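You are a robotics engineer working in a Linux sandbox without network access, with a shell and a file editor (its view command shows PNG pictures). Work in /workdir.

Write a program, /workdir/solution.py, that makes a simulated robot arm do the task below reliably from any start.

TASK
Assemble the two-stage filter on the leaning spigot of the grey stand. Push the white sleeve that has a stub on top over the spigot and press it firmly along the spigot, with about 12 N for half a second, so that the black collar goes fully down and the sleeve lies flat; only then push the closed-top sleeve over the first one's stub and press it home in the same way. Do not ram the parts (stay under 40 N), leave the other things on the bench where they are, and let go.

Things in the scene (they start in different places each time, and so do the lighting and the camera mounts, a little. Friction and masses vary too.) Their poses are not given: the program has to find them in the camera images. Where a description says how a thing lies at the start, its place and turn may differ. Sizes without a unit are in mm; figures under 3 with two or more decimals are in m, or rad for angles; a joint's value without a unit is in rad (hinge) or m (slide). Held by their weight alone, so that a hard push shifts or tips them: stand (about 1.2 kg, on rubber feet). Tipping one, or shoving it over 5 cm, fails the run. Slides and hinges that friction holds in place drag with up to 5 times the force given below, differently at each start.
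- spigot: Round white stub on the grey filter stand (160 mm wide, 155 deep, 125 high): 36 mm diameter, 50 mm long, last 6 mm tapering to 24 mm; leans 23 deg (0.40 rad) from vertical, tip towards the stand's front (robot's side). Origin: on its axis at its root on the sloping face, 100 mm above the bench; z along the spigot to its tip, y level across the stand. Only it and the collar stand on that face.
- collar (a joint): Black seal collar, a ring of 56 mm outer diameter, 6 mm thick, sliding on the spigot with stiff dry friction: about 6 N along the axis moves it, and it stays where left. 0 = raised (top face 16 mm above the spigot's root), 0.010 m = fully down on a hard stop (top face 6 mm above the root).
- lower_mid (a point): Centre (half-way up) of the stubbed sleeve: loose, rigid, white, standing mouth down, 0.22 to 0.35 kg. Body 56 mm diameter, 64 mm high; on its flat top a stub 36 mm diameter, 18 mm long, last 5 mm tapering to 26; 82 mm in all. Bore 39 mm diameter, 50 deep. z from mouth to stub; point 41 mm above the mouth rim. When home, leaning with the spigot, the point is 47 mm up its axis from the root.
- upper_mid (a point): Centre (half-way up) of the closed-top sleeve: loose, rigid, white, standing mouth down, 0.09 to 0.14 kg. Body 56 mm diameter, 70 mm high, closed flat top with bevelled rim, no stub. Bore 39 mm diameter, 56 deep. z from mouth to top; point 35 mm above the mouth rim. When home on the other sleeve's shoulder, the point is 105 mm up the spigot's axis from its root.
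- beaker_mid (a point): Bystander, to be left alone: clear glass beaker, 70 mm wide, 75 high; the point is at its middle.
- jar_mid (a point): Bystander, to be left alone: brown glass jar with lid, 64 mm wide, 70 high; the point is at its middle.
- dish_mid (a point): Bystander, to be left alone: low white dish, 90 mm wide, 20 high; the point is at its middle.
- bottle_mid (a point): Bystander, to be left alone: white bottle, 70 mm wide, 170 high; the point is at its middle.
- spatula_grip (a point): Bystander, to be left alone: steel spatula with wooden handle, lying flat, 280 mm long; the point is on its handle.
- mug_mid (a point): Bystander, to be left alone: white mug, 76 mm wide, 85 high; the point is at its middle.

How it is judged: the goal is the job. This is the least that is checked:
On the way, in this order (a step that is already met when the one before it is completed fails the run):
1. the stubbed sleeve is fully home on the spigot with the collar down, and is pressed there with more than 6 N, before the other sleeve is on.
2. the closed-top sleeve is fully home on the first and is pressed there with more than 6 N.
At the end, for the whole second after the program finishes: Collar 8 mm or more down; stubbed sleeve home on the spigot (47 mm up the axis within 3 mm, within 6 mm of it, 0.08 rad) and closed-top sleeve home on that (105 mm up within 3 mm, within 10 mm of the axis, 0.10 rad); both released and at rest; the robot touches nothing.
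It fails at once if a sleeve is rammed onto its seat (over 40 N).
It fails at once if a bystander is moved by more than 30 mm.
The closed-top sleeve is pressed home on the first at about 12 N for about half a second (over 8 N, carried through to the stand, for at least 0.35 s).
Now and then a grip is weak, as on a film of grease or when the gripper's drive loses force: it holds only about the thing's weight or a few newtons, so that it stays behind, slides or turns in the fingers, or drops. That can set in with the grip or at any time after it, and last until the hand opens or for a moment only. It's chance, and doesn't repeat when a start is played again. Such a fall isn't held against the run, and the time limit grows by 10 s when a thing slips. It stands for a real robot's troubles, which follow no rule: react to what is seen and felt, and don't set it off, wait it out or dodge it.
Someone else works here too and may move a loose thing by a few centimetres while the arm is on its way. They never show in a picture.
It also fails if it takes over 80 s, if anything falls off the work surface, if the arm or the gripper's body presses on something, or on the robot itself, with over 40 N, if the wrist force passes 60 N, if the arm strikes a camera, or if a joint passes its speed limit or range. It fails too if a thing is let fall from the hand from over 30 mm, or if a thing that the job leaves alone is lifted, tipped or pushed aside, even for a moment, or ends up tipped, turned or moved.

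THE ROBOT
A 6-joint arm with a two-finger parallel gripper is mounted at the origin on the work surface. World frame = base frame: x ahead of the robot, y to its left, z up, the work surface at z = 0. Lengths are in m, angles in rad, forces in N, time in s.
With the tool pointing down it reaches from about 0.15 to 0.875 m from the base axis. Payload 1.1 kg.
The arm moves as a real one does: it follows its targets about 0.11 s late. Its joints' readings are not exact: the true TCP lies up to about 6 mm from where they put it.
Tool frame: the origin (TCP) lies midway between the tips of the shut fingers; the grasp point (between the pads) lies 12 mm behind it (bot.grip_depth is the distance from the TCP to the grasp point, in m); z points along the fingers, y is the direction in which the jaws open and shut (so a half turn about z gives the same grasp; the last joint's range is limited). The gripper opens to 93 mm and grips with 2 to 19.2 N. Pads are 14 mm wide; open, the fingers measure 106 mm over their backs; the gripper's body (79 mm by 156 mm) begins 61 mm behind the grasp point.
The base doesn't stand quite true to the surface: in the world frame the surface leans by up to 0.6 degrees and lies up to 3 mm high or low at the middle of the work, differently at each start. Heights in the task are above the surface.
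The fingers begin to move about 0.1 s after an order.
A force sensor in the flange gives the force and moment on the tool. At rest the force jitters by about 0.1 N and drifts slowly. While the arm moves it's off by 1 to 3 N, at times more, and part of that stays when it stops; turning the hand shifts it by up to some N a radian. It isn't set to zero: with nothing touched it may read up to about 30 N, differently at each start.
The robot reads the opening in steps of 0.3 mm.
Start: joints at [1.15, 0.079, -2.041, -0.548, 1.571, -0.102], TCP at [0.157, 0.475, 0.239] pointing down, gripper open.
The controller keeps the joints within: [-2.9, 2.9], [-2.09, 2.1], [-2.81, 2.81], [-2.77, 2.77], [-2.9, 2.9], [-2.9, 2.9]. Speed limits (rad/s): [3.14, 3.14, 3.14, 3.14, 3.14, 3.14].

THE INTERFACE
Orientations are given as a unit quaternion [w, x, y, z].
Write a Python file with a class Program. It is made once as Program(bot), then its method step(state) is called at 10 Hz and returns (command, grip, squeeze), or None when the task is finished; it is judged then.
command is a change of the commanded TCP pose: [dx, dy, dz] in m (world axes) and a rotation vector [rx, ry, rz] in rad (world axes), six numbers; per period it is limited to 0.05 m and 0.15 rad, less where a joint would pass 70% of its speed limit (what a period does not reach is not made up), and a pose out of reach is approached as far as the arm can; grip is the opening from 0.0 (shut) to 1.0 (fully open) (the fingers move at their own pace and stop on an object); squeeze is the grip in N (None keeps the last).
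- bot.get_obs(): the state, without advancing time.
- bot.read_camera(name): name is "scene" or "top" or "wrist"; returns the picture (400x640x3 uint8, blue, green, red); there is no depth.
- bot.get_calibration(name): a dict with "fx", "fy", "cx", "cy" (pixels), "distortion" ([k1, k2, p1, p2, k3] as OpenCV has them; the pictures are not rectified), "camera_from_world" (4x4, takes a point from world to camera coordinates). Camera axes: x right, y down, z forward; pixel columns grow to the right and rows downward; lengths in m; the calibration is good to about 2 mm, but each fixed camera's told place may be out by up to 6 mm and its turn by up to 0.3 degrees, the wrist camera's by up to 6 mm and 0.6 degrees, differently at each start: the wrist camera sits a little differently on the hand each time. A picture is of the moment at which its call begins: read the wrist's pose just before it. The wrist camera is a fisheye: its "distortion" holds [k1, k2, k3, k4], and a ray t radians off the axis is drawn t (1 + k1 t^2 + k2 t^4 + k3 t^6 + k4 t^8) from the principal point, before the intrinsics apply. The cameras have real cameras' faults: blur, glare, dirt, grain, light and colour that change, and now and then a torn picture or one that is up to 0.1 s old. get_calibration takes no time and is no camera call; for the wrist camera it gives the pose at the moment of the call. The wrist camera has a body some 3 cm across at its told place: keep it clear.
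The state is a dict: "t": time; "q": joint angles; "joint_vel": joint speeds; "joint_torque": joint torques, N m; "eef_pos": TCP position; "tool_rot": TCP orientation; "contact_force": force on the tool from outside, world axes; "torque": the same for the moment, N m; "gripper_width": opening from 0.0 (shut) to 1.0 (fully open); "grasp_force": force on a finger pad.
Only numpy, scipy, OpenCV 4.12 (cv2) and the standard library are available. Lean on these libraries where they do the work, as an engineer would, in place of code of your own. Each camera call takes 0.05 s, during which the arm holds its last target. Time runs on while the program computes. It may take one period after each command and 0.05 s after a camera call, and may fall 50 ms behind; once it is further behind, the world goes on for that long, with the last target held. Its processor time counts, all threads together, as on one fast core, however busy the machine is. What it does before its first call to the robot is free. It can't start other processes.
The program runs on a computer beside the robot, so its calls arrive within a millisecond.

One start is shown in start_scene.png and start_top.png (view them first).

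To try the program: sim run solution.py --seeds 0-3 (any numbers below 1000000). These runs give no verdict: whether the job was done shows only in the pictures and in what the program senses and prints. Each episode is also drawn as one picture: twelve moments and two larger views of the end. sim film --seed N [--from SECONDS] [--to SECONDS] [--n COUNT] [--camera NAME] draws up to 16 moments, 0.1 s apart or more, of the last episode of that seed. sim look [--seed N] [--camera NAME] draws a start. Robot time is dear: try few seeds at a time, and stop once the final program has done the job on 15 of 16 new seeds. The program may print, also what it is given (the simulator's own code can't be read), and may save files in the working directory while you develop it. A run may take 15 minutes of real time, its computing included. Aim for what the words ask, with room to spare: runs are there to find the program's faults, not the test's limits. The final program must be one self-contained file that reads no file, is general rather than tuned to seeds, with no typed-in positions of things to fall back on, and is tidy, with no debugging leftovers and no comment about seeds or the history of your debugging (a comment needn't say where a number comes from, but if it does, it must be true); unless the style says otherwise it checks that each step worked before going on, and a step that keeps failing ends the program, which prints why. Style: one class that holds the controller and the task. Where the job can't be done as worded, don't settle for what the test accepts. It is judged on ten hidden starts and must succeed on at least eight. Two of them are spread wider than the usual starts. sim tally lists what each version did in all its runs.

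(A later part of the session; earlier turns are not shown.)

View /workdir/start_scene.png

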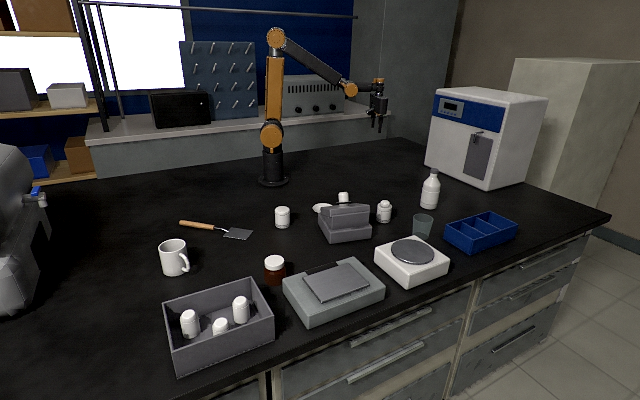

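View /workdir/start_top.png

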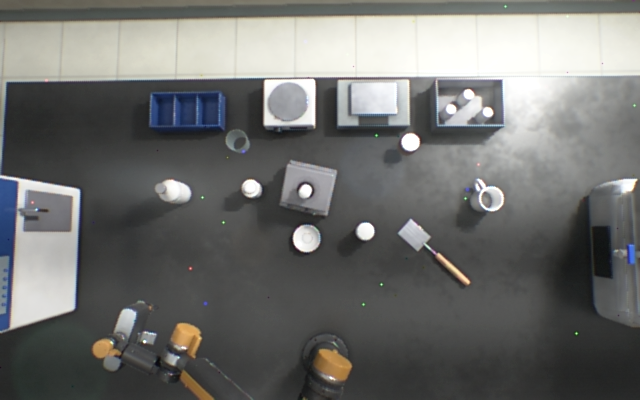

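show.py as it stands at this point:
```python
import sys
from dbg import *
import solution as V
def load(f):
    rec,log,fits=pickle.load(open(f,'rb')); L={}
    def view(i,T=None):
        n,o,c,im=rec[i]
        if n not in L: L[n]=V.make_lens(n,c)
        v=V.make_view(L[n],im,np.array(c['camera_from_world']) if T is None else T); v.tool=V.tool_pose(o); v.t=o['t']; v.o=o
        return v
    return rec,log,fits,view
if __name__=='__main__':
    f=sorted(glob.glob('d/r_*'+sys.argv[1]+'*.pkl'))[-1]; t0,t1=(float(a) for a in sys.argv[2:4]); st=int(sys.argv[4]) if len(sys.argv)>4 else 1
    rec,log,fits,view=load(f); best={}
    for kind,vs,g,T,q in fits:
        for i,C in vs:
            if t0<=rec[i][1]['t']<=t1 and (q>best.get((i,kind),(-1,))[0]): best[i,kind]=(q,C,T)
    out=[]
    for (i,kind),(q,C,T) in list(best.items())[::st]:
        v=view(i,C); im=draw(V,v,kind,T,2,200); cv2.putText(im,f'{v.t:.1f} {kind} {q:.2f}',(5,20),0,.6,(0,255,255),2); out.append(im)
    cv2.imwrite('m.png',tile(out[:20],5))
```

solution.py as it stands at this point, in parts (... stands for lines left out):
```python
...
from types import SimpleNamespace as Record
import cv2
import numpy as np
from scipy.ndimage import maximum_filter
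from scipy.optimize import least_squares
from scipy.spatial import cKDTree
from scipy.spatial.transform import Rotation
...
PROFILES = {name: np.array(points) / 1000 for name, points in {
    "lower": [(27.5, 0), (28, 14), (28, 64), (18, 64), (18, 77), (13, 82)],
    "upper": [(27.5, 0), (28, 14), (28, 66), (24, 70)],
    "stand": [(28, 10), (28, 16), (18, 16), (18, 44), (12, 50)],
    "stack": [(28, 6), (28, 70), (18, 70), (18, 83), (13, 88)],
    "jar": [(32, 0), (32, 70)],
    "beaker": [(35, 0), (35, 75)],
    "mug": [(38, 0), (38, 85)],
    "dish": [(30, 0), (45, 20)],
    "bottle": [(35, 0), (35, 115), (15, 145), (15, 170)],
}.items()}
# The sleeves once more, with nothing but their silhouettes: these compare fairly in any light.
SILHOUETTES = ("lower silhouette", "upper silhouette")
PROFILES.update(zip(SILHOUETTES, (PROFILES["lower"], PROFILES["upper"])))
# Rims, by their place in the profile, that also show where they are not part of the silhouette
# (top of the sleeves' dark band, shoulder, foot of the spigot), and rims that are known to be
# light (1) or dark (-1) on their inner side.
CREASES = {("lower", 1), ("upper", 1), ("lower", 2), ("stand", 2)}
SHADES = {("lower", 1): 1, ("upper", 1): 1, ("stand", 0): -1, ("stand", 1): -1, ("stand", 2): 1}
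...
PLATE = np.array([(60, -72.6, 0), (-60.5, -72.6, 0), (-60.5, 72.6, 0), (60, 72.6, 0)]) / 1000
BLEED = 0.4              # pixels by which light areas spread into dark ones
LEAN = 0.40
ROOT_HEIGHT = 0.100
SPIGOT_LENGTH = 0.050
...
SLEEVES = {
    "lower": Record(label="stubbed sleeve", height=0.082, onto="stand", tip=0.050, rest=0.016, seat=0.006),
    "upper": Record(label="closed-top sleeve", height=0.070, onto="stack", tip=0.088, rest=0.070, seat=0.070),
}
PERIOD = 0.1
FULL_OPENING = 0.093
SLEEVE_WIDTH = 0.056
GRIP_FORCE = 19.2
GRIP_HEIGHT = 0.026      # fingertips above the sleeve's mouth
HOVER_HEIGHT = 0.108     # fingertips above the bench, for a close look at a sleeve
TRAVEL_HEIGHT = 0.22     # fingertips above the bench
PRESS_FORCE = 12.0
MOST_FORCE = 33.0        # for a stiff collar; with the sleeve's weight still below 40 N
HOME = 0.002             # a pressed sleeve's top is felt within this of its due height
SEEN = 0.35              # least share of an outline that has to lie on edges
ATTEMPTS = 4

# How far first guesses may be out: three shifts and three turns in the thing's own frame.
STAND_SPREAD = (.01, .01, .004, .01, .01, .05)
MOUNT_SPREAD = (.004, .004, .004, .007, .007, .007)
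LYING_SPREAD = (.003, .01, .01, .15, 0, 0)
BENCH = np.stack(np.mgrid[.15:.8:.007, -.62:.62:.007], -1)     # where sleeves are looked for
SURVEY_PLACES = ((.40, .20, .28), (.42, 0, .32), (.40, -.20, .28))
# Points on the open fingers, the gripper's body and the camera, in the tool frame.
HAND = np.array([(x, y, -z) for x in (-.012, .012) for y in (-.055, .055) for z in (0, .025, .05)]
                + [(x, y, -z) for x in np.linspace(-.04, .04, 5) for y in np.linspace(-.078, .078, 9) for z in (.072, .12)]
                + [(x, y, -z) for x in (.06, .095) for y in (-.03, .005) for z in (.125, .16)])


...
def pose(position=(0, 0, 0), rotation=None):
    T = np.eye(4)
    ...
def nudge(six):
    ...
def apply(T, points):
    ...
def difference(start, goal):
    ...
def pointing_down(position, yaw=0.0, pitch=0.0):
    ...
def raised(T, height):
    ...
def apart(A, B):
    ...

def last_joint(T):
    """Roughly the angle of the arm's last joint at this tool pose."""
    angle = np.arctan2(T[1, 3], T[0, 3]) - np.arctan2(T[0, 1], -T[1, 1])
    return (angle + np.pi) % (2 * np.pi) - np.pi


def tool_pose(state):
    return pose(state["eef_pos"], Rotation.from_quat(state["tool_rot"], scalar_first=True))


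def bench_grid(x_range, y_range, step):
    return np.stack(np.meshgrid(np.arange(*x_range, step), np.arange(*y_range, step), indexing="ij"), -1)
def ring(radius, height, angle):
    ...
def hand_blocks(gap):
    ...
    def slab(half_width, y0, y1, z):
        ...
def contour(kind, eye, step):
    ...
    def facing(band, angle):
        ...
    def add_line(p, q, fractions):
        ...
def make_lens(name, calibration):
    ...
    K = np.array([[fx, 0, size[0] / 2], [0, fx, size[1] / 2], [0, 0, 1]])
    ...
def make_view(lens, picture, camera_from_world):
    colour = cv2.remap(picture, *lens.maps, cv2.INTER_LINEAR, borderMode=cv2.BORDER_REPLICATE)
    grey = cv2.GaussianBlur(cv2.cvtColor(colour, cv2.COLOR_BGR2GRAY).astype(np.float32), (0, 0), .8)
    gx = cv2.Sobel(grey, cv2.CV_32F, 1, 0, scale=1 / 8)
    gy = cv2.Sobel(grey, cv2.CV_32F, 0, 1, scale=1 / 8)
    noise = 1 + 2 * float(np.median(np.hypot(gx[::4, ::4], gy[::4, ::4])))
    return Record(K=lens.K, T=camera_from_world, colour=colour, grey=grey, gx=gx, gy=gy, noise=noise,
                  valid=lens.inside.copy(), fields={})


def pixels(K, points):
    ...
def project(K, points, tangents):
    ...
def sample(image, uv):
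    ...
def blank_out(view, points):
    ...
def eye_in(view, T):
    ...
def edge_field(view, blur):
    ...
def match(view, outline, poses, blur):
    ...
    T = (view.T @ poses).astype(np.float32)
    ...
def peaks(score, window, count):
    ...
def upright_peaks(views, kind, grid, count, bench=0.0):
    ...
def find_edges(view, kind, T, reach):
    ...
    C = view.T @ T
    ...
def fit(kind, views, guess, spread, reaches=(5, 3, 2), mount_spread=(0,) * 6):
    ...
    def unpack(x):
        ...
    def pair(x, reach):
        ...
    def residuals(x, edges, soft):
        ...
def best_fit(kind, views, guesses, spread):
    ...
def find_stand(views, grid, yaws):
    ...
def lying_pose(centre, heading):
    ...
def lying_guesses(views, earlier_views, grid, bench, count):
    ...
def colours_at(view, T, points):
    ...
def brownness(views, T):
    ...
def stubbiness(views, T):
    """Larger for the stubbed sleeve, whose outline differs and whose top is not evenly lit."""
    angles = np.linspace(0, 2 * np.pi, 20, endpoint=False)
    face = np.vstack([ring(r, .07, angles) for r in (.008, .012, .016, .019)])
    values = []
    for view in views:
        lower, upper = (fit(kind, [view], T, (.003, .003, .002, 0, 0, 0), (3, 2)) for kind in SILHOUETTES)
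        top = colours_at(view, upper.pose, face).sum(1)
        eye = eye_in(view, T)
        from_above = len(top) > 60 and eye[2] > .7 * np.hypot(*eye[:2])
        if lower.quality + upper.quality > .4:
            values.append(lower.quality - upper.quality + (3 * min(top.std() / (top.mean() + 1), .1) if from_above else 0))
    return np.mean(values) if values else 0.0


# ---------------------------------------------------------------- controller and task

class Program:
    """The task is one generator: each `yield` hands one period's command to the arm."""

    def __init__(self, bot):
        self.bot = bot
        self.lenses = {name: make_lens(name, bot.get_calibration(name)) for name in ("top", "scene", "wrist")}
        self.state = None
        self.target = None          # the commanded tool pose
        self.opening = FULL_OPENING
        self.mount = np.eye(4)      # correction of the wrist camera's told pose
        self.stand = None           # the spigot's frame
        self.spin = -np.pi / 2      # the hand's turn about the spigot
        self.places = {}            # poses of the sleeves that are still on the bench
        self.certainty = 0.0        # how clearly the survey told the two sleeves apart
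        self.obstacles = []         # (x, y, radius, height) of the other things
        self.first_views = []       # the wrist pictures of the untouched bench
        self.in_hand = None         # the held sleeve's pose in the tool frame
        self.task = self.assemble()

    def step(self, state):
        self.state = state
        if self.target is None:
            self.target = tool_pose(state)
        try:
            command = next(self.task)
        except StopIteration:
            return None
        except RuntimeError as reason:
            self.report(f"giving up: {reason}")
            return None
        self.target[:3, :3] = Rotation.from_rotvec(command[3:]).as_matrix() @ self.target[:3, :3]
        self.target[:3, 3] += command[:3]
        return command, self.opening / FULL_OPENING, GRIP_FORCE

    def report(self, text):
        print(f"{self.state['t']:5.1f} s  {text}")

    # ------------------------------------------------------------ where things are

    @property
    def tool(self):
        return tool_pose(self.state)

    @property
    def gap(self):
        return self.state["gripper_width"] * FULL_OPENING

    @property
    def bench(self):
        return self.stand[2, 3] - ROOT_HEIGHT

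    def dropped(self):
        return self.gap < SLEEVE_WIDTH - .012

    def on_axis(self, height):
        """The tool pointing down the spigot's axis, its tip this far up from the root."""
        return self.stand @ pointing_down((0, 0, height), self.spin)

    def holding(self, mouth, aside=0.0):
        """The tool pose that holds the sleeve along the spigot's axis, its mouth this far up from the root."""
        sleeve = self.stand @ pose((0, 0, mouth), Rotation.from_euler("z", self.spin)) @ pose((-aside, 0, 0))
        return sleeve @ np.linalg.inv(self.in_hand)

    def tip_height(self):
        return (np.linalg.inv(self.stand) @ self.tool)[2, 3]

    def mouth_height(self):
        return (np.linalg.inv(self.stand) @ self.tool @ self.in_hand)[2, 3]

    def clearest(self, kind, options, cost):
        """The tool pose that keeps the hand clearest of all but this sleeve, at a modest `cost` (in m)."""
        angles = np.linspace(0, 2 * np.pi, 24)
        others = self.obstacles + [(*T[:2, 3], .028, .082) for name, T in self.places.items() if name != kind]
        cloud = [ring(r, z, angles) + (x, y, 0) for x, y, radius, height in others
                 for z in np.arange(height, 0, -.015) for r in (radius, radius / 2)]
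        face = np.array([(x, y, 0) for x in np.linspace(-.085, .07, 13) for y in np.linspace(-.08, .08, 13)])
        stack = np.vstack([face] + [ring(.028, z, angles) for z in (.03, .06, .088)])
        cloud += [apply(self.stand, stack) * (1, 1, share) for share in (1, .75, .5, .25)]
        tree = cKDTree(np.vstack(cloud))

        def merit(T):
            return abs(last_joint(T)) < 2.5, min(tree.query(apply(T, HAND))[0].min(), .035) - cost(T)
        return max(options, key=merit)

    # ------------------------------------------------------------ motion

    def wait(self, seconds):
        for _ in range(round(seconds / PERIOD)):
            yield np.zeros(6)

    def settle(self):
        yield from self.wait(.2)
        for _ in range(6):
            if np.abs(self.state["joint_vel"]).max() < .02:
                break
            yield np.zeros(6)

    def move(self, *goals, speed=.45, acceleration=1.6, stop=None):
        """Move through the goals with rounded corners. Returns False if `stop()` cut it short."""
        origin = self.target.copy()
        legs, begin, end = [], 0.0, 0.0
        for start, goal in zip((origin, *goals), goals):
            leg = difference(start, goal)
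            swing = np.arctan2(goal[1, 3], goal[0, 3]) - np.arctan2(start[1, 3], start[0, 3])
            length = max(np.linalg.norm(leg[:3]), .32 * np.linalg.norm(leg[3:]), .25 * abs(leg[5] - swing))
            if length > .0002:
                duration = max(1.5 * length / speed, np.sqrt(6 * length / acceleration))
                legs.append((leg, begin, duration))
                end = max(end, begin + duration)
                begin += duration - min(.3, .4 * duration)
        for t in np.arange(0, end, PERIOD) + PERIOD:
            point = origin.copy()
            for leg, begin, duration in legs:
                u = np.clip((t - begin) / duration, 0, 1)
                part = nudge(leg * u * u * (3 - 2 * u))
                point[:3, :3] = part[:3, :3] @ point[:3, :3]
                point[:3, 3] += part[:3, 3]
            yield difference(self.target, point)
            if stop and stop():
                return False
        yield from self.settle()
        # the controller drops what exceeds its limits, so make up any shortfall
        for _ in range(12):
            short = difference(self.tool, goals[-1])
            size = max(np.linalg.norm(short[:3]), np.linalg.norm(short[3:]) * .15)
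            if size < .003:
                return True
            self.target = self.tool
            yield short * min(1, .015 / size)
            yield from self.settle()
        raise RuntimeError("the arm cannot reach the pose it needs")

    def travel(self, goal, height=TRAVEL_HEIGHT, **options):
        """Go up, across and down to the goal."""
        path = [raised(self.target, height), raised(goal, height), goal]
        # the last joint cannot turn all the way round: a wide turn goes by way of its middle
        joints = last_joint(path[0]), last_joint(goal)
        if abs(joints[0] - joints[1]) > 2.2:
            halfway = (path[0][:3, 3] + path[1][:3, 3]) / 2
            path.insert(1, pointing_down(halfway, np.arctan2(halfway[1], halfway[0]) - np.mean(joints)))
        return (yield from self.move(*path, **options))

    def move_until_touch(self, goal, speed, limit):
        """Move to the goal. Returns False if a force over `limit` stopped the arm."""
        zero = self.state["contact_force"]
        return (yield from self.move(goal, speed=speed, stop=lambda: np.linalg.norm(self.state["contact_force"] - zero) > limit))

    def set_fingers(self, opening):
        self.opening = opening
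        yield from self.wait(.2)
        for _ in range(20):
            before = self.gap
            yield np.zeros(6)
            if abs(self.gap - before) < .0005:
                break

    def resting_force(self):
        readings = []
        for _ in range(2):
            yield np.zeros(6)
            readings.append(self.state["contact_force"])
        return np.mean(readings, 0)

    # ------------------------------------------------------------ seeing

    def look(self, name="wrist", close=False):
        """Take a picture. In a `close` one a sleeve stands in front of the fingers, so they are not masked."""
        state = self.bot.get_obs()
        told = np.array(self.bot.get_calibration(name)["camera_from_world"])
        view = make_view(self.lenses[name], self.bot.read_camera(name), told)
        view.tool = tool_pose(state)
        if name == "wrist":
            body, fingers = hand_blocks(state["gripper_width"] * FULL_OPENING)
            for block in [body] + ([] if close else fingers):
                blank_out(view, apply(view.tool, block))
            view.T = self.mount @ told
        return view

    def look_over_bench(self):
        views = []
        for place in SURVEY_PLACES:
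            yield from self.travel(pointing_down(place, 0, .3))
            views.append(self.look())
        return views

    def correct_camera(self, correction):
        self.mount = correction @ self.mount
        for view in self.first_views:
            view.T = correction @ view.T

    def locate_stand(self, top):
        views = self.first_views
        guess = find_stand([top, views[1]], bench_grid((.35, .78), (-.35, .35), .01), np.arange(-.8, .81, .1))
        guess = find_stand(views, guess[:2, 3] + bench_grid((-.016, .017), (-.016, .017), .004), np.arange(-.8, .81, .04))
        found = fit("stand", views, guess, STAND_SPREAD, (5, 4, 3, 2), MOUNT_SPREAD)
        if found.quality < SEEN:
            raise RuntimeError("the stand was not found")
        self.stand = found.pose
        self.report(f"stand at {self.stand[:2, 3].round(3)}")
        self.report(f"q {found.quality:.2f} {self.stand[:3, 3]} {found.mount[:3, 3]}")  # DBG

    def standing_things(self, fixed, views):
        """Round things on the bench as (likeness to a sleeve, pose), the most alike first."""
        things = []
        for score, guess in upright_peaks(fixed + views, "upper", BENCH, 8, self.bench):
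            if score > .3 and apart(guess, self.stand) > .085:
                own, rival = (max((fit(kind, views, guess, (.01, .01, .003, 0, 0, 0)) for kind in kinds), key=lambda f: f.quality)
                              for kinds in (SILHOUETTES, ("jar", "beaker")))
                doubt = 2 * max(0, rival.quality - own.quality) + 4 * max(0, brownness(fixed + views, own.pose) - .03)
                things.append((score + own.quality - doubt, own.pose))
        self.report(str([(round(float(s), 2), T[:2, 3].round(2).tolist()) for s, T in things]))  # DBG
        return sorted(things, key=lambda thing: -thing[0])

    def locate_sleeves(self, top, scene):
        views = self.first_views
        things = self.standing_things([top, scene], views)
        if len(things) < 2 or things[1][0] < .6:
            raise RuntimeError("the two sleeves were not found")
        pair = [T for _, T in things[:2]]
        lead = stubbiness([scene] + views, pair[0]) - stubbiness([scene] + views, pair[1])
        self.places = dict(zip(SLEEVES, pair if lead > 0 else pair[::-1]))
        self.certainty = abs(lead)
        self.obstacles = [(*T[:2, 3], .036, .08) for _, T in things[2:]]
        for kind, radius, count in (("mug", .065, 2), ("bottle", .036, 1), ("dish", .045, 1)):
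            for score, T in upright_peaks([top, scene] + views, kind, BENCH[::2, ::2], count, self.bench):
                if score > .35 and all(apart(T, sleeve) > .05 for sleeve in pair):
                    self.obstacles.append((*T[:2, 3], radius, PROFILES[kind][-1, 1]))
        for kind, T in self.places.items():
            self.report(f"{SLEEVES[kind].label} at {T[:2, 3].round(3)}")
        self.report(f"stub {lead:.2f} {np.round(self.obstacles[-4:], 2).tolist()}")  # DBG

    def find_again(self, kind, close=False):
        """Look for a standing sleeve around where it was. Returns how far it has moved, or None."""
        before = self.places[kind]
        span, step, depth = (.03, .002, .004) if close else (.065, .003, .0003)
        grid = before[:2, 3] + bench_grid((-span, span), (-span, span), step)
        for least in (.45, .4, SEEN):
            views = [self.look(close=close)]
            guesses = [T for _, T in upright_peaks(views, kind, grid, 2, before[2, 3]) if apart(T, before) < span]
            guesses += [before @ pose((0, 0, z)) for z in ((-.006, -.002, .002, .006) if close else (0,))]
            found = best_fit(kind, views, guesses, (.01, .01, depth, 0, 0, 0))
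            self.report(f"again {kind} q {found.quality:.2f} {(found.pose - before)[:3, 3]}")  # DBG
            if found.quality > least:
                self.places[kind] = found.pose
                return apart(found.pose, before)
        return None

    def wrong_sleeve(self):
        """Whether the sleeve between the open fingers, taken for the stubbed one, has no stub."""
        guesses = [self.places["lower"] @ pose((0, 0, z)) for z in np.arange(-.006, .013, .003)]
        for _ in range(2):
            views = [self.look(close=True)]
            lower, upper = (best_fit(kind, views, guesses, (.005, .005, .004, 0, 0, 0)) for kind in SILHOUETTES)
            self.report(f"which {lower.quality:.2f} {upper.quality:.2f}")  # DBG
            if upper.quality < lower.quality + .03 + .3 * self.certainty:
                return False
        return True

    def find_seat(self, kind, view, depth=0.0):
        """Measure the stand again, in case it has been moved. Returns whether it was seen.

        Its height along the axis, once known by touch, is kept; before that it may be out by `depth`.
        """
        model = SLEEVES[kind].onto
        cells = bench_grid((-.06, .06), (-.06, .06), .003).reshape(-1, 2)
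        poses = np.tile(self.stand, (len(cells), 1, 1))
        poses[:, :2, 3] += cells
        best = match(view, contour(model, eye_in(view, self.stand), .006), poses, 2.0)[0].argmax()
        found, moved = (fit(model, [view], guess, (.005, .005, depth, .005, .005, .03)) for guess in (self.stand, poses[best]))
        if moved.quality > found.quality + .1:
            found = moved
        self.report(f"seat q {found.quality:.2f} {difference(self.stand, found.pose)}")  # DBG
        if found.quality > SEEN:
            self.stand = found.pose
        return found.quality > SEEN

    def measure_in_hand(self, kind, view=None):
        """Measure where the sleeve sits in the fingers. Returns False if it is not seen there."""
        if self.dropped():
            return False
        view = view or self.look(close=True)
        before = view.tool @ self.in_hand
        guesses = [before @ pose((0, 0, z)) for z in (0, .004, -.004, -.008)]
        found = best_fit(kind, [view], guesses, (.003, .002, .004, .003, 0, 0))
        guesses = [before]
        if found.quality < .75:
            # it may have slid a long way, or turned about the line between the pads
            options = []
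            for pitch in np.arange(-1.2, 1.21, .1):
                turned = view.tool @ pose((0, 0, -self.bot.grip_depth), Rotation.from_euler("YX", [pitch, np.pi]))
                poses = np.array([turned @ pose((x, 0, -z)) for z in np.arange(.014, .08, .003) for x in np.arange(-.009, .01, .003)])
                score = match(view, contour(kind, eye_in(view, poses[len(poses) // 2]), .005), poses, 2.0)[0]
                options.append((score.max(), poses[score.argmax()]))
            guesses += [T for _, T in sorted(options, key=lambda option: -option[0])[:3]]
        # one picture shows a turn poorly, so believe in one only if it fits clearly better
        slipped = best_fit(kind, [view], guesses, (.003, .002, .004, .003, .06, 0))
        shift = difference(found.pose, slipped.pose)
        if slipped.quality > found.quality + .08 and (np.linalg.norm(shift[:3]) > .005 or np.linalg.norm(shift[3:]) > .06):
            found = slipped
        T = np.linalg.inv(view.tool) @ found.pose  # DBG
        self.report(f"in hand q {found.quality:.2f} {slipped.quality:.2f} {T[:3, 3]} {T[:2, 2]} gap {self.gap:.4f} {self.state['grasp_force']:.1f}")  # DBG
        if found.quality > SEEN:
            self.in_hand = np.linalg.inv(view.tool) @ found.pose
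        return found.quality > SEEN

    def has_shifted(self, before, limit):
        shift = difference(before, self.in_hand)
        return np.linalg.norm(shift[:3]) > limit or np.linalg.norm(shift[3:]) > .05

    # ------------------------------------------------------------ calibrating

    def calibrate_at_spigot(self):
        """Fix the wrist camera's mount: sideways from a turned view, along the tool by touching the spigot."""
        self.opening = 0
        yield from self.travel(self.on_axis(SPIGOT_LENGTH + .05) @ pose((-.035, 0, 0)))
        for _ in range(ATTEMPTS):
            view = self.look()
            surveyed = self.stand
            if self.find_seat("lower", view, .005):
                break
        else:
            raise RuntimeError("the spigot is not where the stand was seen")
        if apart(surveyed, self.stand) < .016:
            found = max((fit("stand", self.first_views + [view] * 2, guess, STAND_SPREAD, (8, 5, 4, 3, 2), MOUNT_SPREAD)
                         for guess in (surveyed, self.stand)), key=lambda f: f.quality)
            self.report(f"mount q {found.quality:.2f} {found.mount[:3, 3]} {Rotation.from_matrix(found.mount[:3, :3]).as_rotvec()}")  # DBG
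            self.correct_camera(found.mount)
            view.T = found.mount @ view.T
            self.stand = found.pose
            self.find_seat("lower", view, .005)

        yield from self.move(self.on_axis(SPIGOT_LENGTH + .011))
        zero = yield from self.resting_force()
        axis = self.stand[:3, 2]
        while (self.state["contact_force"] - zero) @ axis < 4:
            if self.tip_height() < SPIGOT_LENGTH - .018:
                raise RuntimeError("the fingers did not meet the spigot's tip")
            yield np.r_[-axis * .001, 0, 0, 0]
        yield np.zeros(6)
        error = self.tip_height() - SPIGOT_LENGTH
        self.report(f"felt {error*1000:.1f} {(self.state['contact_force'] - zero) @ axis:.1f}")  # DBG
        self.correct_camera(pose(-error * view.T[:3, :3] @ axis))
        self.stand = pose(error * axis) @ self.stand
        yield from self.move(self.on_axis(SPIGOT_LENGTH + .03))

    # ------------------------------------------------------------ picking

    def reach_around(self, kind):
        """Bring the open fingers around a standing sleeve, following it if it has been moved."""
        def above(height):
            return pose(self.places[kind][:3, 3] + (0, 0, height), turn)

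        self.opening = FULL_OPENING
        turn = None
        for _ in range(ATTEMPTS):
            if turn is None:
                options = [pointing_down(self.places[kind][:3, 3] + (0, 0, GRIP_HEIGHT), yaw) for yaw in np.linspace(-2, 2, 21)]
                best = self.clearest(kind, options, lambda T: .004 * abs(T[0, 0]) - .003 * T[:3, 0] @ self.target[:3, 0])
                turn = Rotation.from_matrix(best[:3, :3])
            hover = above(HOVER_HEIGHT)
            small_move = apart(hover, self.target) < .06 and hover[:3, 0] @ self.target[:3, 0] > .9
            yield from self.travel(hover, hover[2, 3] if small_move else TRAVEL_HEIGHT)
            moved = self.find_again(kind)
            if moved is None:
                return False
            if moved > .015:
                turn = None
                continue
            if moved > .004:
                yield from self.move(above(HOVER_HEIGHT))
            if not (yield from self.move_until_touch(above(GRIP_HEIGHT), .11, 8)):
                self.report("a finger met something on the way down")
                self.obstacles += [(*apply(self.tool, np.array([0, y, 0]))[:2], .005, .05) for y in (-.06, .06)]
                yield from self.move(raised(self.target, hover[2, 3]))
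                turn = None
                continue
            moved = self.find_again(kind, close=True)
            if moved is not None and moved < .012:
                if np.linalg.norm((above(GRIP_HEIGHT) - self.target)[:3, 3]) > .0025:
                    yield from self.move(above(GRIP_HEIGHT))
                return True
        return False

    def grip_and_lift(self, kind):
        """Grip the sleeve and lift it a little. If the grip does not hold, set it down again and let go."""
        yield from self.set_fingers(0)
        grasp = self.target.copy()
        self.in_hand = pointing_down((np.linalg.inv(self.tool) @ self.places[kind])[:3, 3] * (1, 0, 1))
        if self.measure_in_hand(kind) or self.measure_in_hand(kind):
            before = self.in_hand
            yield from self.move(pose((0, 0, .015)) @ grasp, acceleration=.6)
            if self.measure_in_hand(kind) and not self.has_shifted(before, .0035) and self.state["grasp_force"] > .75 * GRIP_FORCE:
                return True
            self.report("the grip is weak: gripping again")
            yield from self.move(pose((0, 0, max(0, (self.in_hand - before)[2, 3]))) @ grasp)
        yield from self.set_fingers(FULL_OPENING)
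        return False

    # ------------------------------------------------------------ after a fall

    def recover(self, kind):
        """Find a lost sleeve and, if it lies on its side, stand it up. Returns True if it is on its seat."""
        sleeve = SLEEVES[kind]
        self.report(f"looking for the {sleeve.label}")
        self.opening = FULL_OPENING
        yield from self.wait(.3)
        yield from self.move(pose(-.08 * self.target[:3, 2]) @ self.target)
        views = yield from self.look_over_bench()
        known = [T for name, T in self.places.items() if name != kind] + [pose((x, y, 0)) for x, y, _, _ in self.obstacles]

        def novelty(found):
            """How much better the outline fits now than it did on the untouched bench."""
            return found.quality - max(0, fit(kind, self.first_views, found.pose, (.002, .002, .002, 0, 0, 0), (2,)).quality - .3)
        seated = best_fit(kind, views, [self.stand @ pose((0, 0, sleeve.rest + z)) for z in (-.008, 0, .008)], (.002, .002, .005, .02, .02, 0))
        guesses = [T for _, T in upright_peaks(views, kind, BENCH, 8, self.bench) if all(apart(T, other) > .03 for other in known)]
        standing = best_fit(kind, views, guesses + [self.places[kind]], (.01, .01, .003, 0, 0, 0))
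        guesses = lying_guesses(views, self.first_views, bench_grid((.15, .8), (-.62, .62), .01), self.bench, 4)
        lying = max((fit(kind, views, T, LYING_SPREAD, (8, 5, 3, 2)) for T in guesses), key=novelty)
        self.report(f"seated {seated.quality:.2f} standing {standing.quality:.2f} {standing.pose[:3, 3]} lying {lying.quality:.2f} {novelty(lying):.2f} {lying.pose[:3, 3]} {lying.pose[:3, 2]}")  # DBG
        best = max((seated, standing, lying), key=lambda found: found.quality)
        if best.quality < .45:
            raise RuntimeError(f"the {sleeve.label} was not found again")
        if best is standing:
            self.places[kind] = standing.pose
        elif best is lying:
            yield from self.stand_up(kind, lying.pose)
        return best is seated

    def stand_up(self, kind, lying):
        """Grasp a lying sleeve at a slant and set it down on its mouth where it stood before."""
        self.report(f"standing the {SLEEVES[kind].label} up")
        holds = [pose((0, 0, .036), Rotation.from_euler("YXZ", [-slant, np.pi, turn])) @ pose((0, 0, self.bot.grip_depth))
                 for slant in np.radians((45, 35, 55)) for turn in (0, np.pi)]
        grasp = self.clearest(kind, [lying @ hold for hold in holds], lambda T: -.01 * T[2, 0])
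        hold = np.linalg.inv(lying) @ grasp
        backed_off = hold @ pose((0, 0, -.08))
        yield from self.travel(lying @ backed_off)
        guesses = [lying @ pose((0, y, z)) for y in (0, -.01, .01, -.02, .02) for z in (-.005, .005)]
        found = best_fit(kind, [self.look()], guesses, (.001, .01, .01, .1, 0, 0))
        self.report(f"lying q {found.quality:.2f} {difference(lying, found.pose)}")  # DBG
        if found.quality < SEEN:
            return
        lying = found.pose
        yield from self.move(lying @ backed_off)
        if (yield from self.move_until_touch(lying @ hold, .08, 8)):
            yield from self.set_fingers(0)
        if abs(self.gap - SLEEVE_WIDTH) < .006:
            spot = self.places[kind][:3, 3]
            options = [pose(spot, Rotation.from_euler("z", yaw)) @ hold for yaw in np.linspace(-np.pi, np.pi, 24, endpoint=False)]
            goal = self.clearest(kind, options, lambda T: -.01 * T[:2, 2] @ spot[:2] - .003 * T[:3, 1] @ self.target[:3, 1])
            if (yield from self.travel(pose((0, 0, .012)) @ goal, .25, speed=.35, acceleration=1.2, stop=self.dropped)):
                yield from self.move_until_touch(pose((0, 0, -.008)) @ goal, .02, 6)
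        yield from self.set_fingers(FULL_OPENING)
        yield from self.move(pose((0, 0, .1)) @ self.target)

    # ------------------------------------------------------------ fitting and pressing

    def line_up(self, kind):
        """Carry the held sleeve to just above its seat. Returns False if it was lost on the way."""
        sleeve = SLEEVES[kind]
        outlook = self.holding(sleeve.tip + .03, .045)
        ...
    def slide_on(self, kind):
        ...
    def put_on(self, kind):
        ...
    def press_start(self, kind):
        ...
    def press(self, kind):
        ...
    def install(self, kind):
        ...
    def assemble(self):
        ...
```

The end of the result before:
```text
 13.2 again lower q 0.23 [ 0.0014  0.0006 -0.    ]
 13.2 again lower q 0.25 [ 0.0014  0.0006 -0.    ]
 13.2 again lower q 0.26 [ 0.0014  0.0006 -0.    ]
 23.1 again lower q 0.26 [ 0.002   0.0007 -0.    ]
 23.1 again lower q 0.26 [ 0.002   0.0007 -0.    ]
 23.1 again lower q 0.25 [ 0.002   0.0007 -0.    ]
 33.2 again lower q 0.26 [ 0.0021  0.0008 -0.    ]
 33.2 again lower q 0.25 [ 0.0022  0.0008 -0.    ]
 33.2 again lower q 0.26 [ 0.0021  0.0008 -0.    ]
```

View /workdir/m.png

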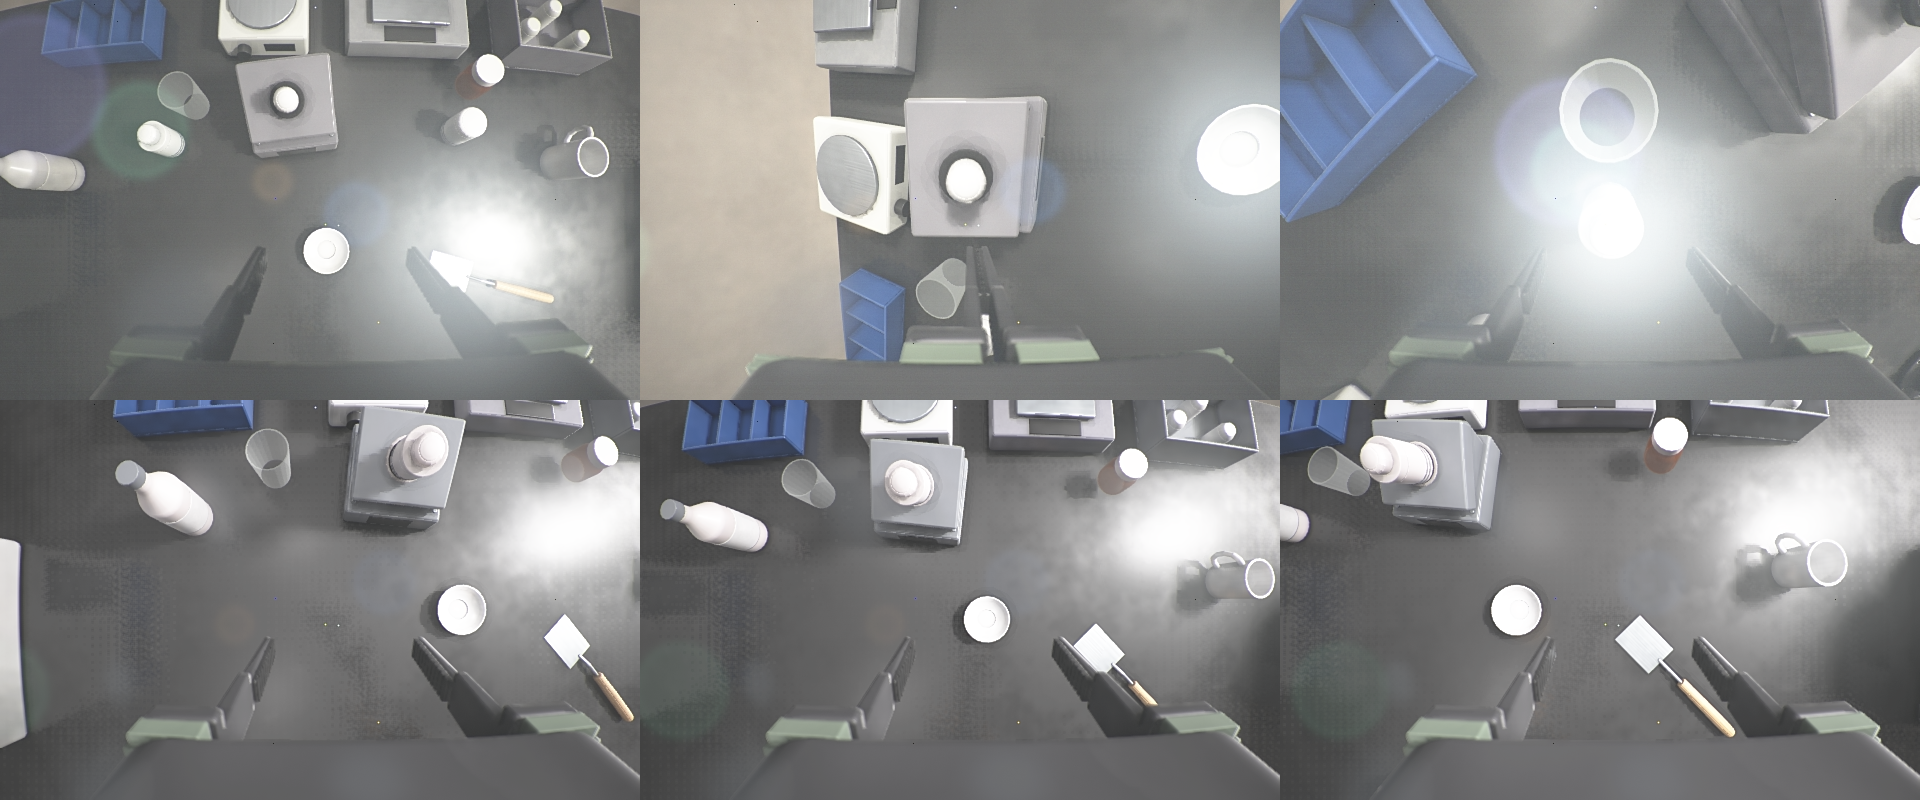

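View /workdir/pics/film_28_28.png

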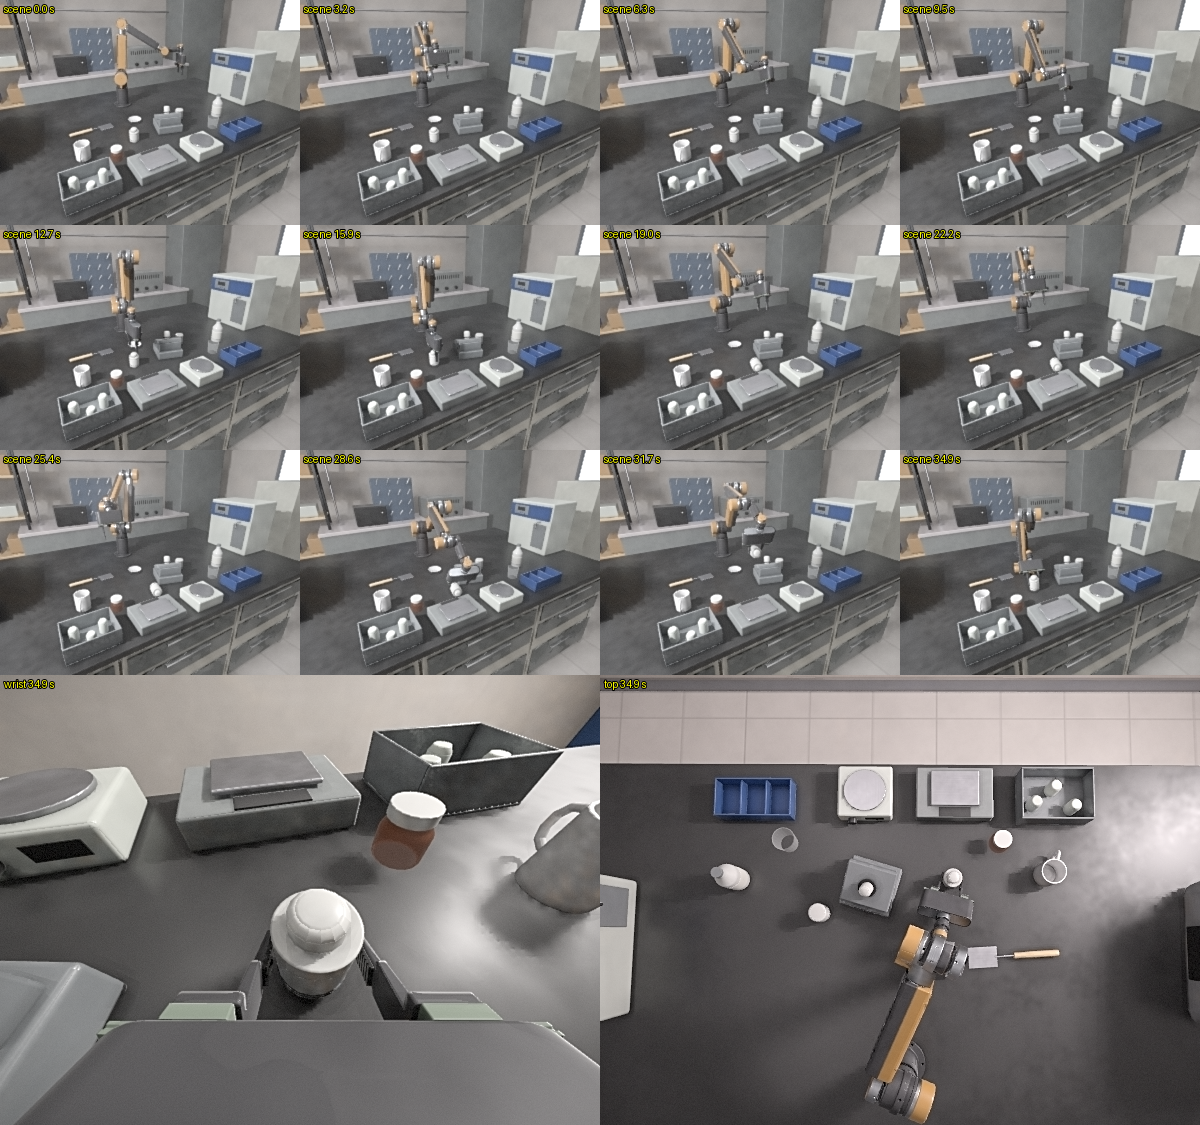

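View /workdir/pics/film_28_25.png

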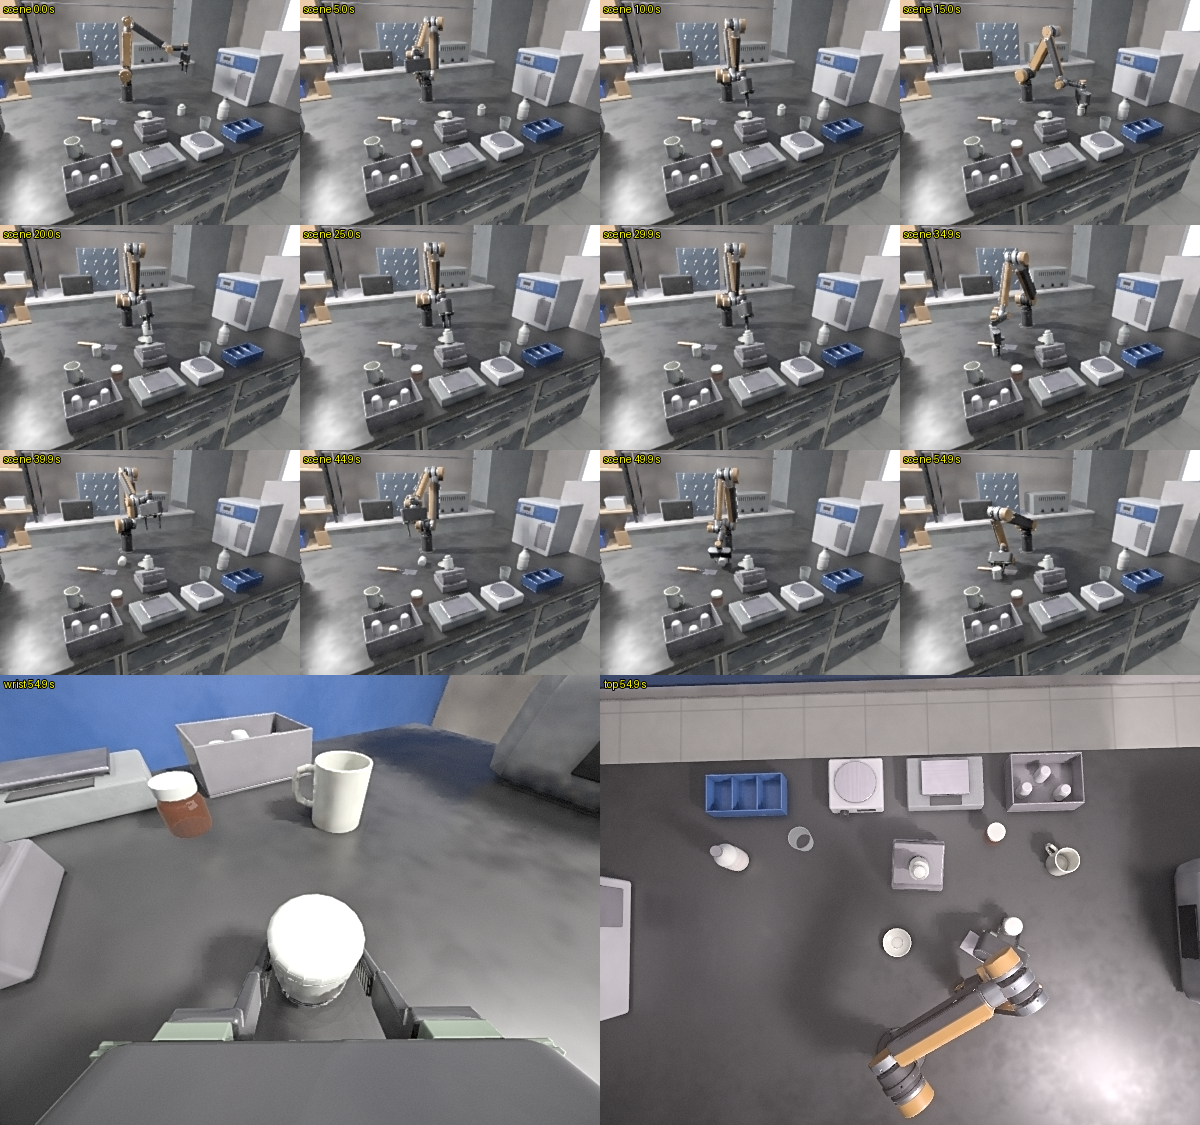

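```bash
cd /workdir; cat > t12.py <<'E'
from show import *
from solution import *
S=[]
for fn in glob.glob('d/r_*.pkl')+glob.glob('old/r_244*.pkl'): S+=[s for s,_ in load(fn)[1][::7]]
q=np.array([s['q'] for s in S]); P=np.array([s['eef_pos'] for s in S]); Z=np.array([tool_pose(s)[:3,2] for s in S])
r=np.c_[np.cos(q[:,0]),np.sin(q[:,0]),0*q[:,0]]; n=np.c_[-r[:,1],r[:,0],0*q[:,0]]; up=np.array([0,0,1.])+0*r
best=[]
import itertools
for s2,s3 in itertools.product((1,-1),repeat=2):
    a=[q[:,1],q[:,1]+s2*q[:,2],q[:,1]+s2*q[:,2]+s3*q[:,3]]
    cols=[up,n,r,Z]
    for x in a: cols+=[np.sin(x)[:,None]*r+np.cos(x)[:,None]*up, np.cos(x)[:,None]*r-np.sin(x)[:,None]*up]
    for sg in (1,-1):
        C=cols[:4]
        for x in a: x=x*sg; C=C+[np.sin(x)[:,None]*r+np.cos(x)[:,None]*up]
        A=np.stack([c.ravel() for c in C],1); w=np.linalg.lstsq(A,P.ravel(),rcond=None)[0]; print(s2,s3,sg,w,np.std(A@w-P.ravel()))
E
python3 t12.py; sim film --seed 27 --from 37.2 --to 41 --n 12 --camera top
```

```text
1 1 1 [ 0.1444  0.0511  0.3769  0.1979  0.1247 -0.0706 -0.0985] 0.034432647332345585
1 1 -1 [ 0.6433  0.0512  0.5417  0.2371 -0.2001 -0.1647  0.1342] 0.037205646662954554
1 -1 1 [-0.005   0.0508  0.3446  0.073   0.3277 -0.01   -0.1018] 0.03543767624673687
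1 -1 -1 [ 0.328   0.0506  0.6015  0.0024 -0.0688 -0.0103 -0.1499] 0.03721206495612902
-1 1 1 [0.2402 0.0511 0.     0.2013 0.3952 0.373  0.148 ] 1.4583167518115366e-16
-1 1 -1 [ 0.2406  0.0504  0.8466 -0.1021 -0.1178  0.1444  0.2607] 0.04777420789994662
-1 -1 1 [0.3002 0.0512 0.1422 0.2525 0.4387 0.3566 0.0334] 0.011890342716075758
-1 -1 -1 [ 0.6829  0.0512  0.5671  0.2449 -0.2615  0.1906 -0.1548] 0.04404536665598011
picture: /workdir/pics/part_0_27.png
```

View /workdir/pics/part_0_27.png

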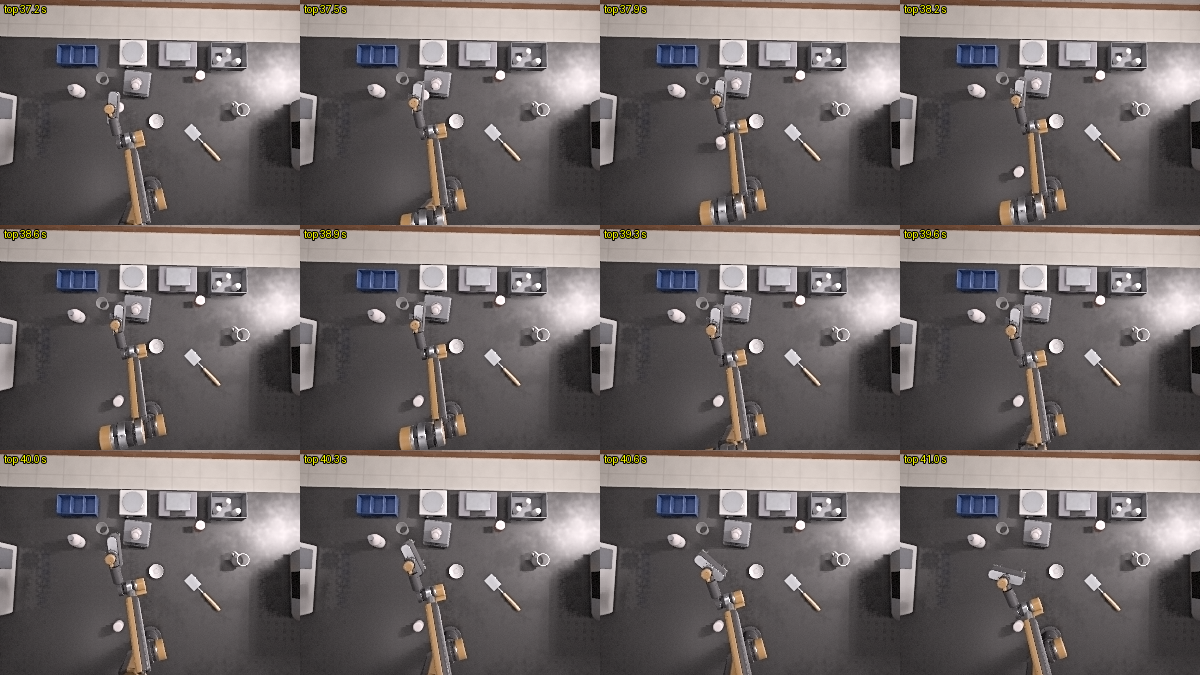

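```bash
cd /workdir; python3 - <<'E'
s=open('solution.py').read()
def rep(a,b):
    global s
    assert s.count(a)>=1,a
    s=s.replace(a,b)
def between(a,b,new):
    global s
    i=s.index(a); j=s.index(b,i); s=s[:i]+new+s[j:]
rep('''    gx = cv2.Sobel(grey, cv2.CV_32F, 1, 0, scale=1 / 8)
    gy = cv2.Sobel(grey, cv2.CV_32F, 0, 1, scale=1 / 8)
''','''    # in glare both sides of an edge are nearly white: give its contrast back
    darker_side = cv2.blur(cv2.erode(grey, np.ones((9, 9), np.uint8)), (7, 7))
    gain = np.clip(90 / (260 - darker_side), 1, 4)
    gx = cv2.Sobel(grey, cv2.CV_32F, 1, 0, scale=1 / 8) * gain
    gy = cv2.Sobel(grey, cv2.CV_32F, 0, 1, scale=1 / 8) * gain
''')
rep("colour=colour, grey=grey,","colour=colour, grey=grey,")
rep('''def tool_pose(''','''def wrist_points(T):
    """Centres of the wrist's housings at this tool pose. The lengths are fitted to joint and TCP readings."""
    centre = T[:3, 3] - .201 * T[:3, 2]
    bearing = np.arctan2(centre[1], centre[0]) - np.arctan2(.051, np.hypot(*centre[:2]))
    across = np.array([-np.sin(bearing), np.cos(bearing), 0])
    link = np.cross(across, T[:3, 2])
    elbow_end = centre + .148 * link / np.linalg.norm(link)
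    return np.array([centre, (centre + elbow_end) / 2, *(elbow_end + side * across for side in (-.07, 0, .05))])


def tool_pose(''')
rep("SURVEY_PLACES = ((","WRIST_RADIUS = 0.06\nSURVEY_PLACES = ((")
between("    def clearest(","        angles = np.linspace",'''    def clearest(self, kind, options, cost):
        """The tool pose that keeps hand and wrist clearest of all but this sleeve, at a modest `cost` (in m).

        Returns the pose and its clearance.
        """
''')
rep("        others = self.obstacles + [(*T","        others = self.obstacles + [(0, 0, .08, .3)]     # the arm's own column\n        others += [(*T")
between("        def merit(T):","    # ------------------------------------------------------------ motion",'''        def clearance(T):
            hand, wrist = apply(T, HAND), wrist_points(T)
            if abs(last_joint(T)) > 2.5 or np.linalg.norm(wrist[-2] - (0, 0, .24)) > .74:
                return -1.0
            return min(tree.query(hand)[0].min(), hand[HAND[:, 2] < -.06, 2].min() - self.bench,
                       min(tree.query(wrist)[0].min(), wrist[:, 2].min() - self.bench) - WRIST_RADIUS, .035)
        best = max(options, key=lambda T: clearance(T) - cost(T))
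        return best, clearance(best)

''')
rep("best = self.clearest(kind, options, lambda T: .004","best, _ = self.clearest(kind, options, lambda T: .004")
between("    def find_again(","    def wrong_sleeve(",'''    def find_again(self, kind, close=False):
        """Look for a standing sleeve around where it was. Returns how far it has moved, or None."""
        before = self.places[kind]
        model, span, step, depth = (kind, .03, .002, .004) if close else (f"{kind} silhouette", .065, .003, .0003)
        grid = before[:2, 3] + bench_grid((-span, span), (-span, span), step)
        for least in (.5, .4, SEEN):
            views = [self.look(close=close)]
            guesses = [T for _, T in upright_peaks(views, model, grid, 2, before[2, 3]) if apart(T, before) < span]
            guesses += [before @ pose((0, 0, z)) for z in ((-.006, -.002, .002, .006) if close else (0,))]
            found = best_fit(model, views, guesses, (.01, .01, depth, 0, 0, 0))
            self.report(f"again {kind} q {found.quality:.2f} {(found.pose - before)[:3, 3]}")  # DBG
            if found.quality > least:
                self.places[kind] = found.pose
                return apart(found.pose, before)
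        return None

''')
rep('''            moved = self.find_again(kind)
            if moved is None:
                return False
''','''            moved = self.find_again(kind)
            if moved is None:
                # glare depends on the viewpoint: try from higher up and aside
                aside = hover @ pose((-.05, 0, TRAVEL_HEIGHT * -.6))
                yield from self.move(raised(hover, aside[2, 3]), aside)
                if self.find_again(kind) is None:
                    return False
                yield from self.travel(above(HOVER_HEIGHT), aside[2, 3])
                moved = 0.0
'''.replace("TRAVEL_HEIGHT * -.6","-.13"))
rep('''            moved = self.find_again(kind, close=True)
            if moved is not None and moved < .012:
''','''            # if glare hides the sleeve here, the width of the grip will tell
            if (self.find_again(kind, close=True) or 0.0) < .012:
''')
rep('''        if self.measure_in_hand(kind) or self.measure_in_hand(kind):
            before = self.in_hand
            yield from self.move(pose((0, 0, .015)) @ grasp, acceleration=.6)
            if self.measure_in_hand(kind) and not self.has_shifted(before, .0035) and self.state["grasp_force"] > .75 * GRIP_FORCE:
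                return True
''','''        if abs(self.gap - SLEEVE_WIDTH) < .004:
            self.measure_in_hand(kind)
            before = self.in_hand
            yield from self.move(pose((0, 0, .015)) @ grasp, acceleration=.6)
            self.measure_in_hand(kind)
            if not (self.dropped() or self.has_shifted(before, .0035) or self.state["grasp_force"] < .75 * GRIP_FORCE):
                return True
''')
between("    def stand_up(","    # ------------------------------------------------------------ fitting",'''    def plan_stand_up(self, kind, lying):
        """A slanted hold on the lying sleeve and the tool pose that then sets it upright on a free spot."""
        spots = (self.places[kind][:3, 3], (*apply(lying, np.array([0, 0, .034]))[:2], self.bench))
        uprights = [pose(spot, Rotation.from_euler("z", yaw)) for spot in spots for yaw in np.linspace(-np.pi, np.pi, 16, endpoint=False)]
        plans = []
        for slant in np.radians((45, 60, 72)):
            for turn in (0, np.pi):
                hold = pose((0, 0, .036), Rotation.from_euler("YXZ", [-slant, np.pi, turn])) @ pose((0, 0, self.bot.grip_depth))
                _, at_grasp = self.clearest(kind, [lying @ hold], lambda T: 0)
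                goal, at_goal = self.clearest(kind, [T @ hold for T in uprights], lambda T: .003 * abs(last_joint(T) - last_joint(lying @ hold)))
                plans.append((min(at_grasp, at_goal) - .01 * slant, hold, goal))
        merit, hold, goal = max(plans, key=lambda plan: plan[0])
        self.report(f"plan {[round(float(p[0]), 3) for p in plans]} {goal[:3, 3]} {goal[:3, 2]}")  # DBG
        if merit < -.004:
            raise RuntimeError(f"the fallen {SLEEVES[kind].label} cannot be reached safely")
        return hold, goal

    def stand_up(self, kind, lying):
        """Grasp a lying sleeve at a slant and set it down on its mouth."""
        self.report(f"standing the {SLEEVES[kind].label} up")
        hold, goal = self.plan_stand_up(kind, lying)
        above = pose((0, 0, .08))
        yield from self.travel(above @ lying @ hold, .26)
        guesses = [lying @ pose((0, y, z)) for y in (0, -.01, .01, -.02, .02) for z in (-.008, 0, .008)]
        found = best_fit(kind, [self.look()], guesses, (.001, .01, .01, .1, 0, 0))
        self.report(f"lying q {found.quality:.2f} {difference(lying, found.pose)}")  # DBG
        if found.quality < SEEN:
            return
        grasp = found.pose @ hold
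        yield from self.move(above @ grasp)
        if (yield from self.move_until_touch(grasp, .08, 8)):
            yield from self.set_fingers(0)
        if abs(self.gap - SLEEVE_WIDTH) < .006:
            if (yield from self.travel(pose((0, 0, .012)) @ goal, .26, speed=.35, acceleration=1.2, stop=self.dropped)):
                yield from self.move_until_touch(pose((0, 0, -.008)) @ goal, .02, 5)
                self.places[kind] = pose((*(goal @ np.linalg.inv(hold))[:2, 3], self.bench))
        yield from self.set_fingers(FULL_OPENING)
        yield from self.move(pose((0, 0, .1)) @ self.target)

''')
open('solution.py','w').write(s)
E
cat > t13.py <<'E'
from show import *
from solution import *
for fn in sorted(glob.glob('d/r_*.pkl')):
    rec,log,fits,view=load(fn)
    best={}
    for k,vs,g,T,q in fits:
        if len(vs)==1 and rec[vs[0][0]][1]['t']>11 and k in SLEEVES and q>best.get(vs[0][0],(0,))[0]: best[vs[0][0]]=(q,k,vs[0][1],T)
    print(fn,[(round(float(q),2),round(float(fit(k+' silhouette',[view(i,C)],T,(.003,.003,.001,0,0,0)).quality),2)) for i,(q,k,C,T) in best.items()])
E
python3 t13.py; grep -h "in hand" old/r_244*.txt old/r_243*.txt d/*.txt | awk 'NR%5==1' | cut -c1-90
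```

```text
d/r_24512.678_0.000.pkl [(0.56, 0.84), (0.58, 0.71), (0.68, 0.91), (0.72, 0.93), (0.75, 0.94), (0.78, 0.83), (0.72, 0.76), (0.69, 0.72), (0.84, 0.93), (0.76, 0.95), (0.8, 0.95), (0.79, 0.94)]
d/r_24512.723_0.000.pkl [(0.23, 0.72), (0.25, 0.73), (0.26, 0.68), (0.26, 0.68), (0.26, 0.68), (0.25, 0.67), (0.26, 0.67), (0.25, 0.65), (0.26, 0.64)]
 15.5 in hand q 0.73 0.73 [ 0.0004 -0.0002  0.0275] [ 0.     -0.0012] gap 0.0564 19.2
 34.8 in hand q 0.78 0.79 [ 0.0002 -0.0003  0.0274] [-0.    -0.001] gap 0.0547 19.1
 15.9 in hand q 0.66 0.69 [0.0001 0.0004 0.0263] [-0.     -0.0004] gap 0.0564 19.2
 35.3 in hand q 0.80 0.81 [-0.0001  0.0005  0.0265] [ 0.     -0.0009] gap 0.0553 19.5
 16.6 in hand q 0.69 0.73 [ 0.0002 -0.0003  0.0261] [ 0.     -0.0005] gap 0.0556 19.2
 36.1 in hand q 0.84 0.84 [-0.0001 -0.0005  0.0263] [ 0.     -0.0008] gap 0.0545 19.2
 15.7 in hand q 0.70 0.71 [-0.0001  0.0006  0.0272] [-0.     -0.0001] gap 0.0562 19.2
 34.9 in hand q 0.89 0.90 [0.0004 0.0007 0.0273] [-0.     -0.0004] gap 0.0564 19.2
 15.9 in hand q 0.68 0.72 [-0.0001 -0.      0.0266] [ 0.     -0.0003] gap 0.0553 19.0
 35.4 in hand q 0.80 0.80 [-0.0004 -0.0001  0.027 ] [-0.     -0.0007] gap 0.0562 19.2
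```

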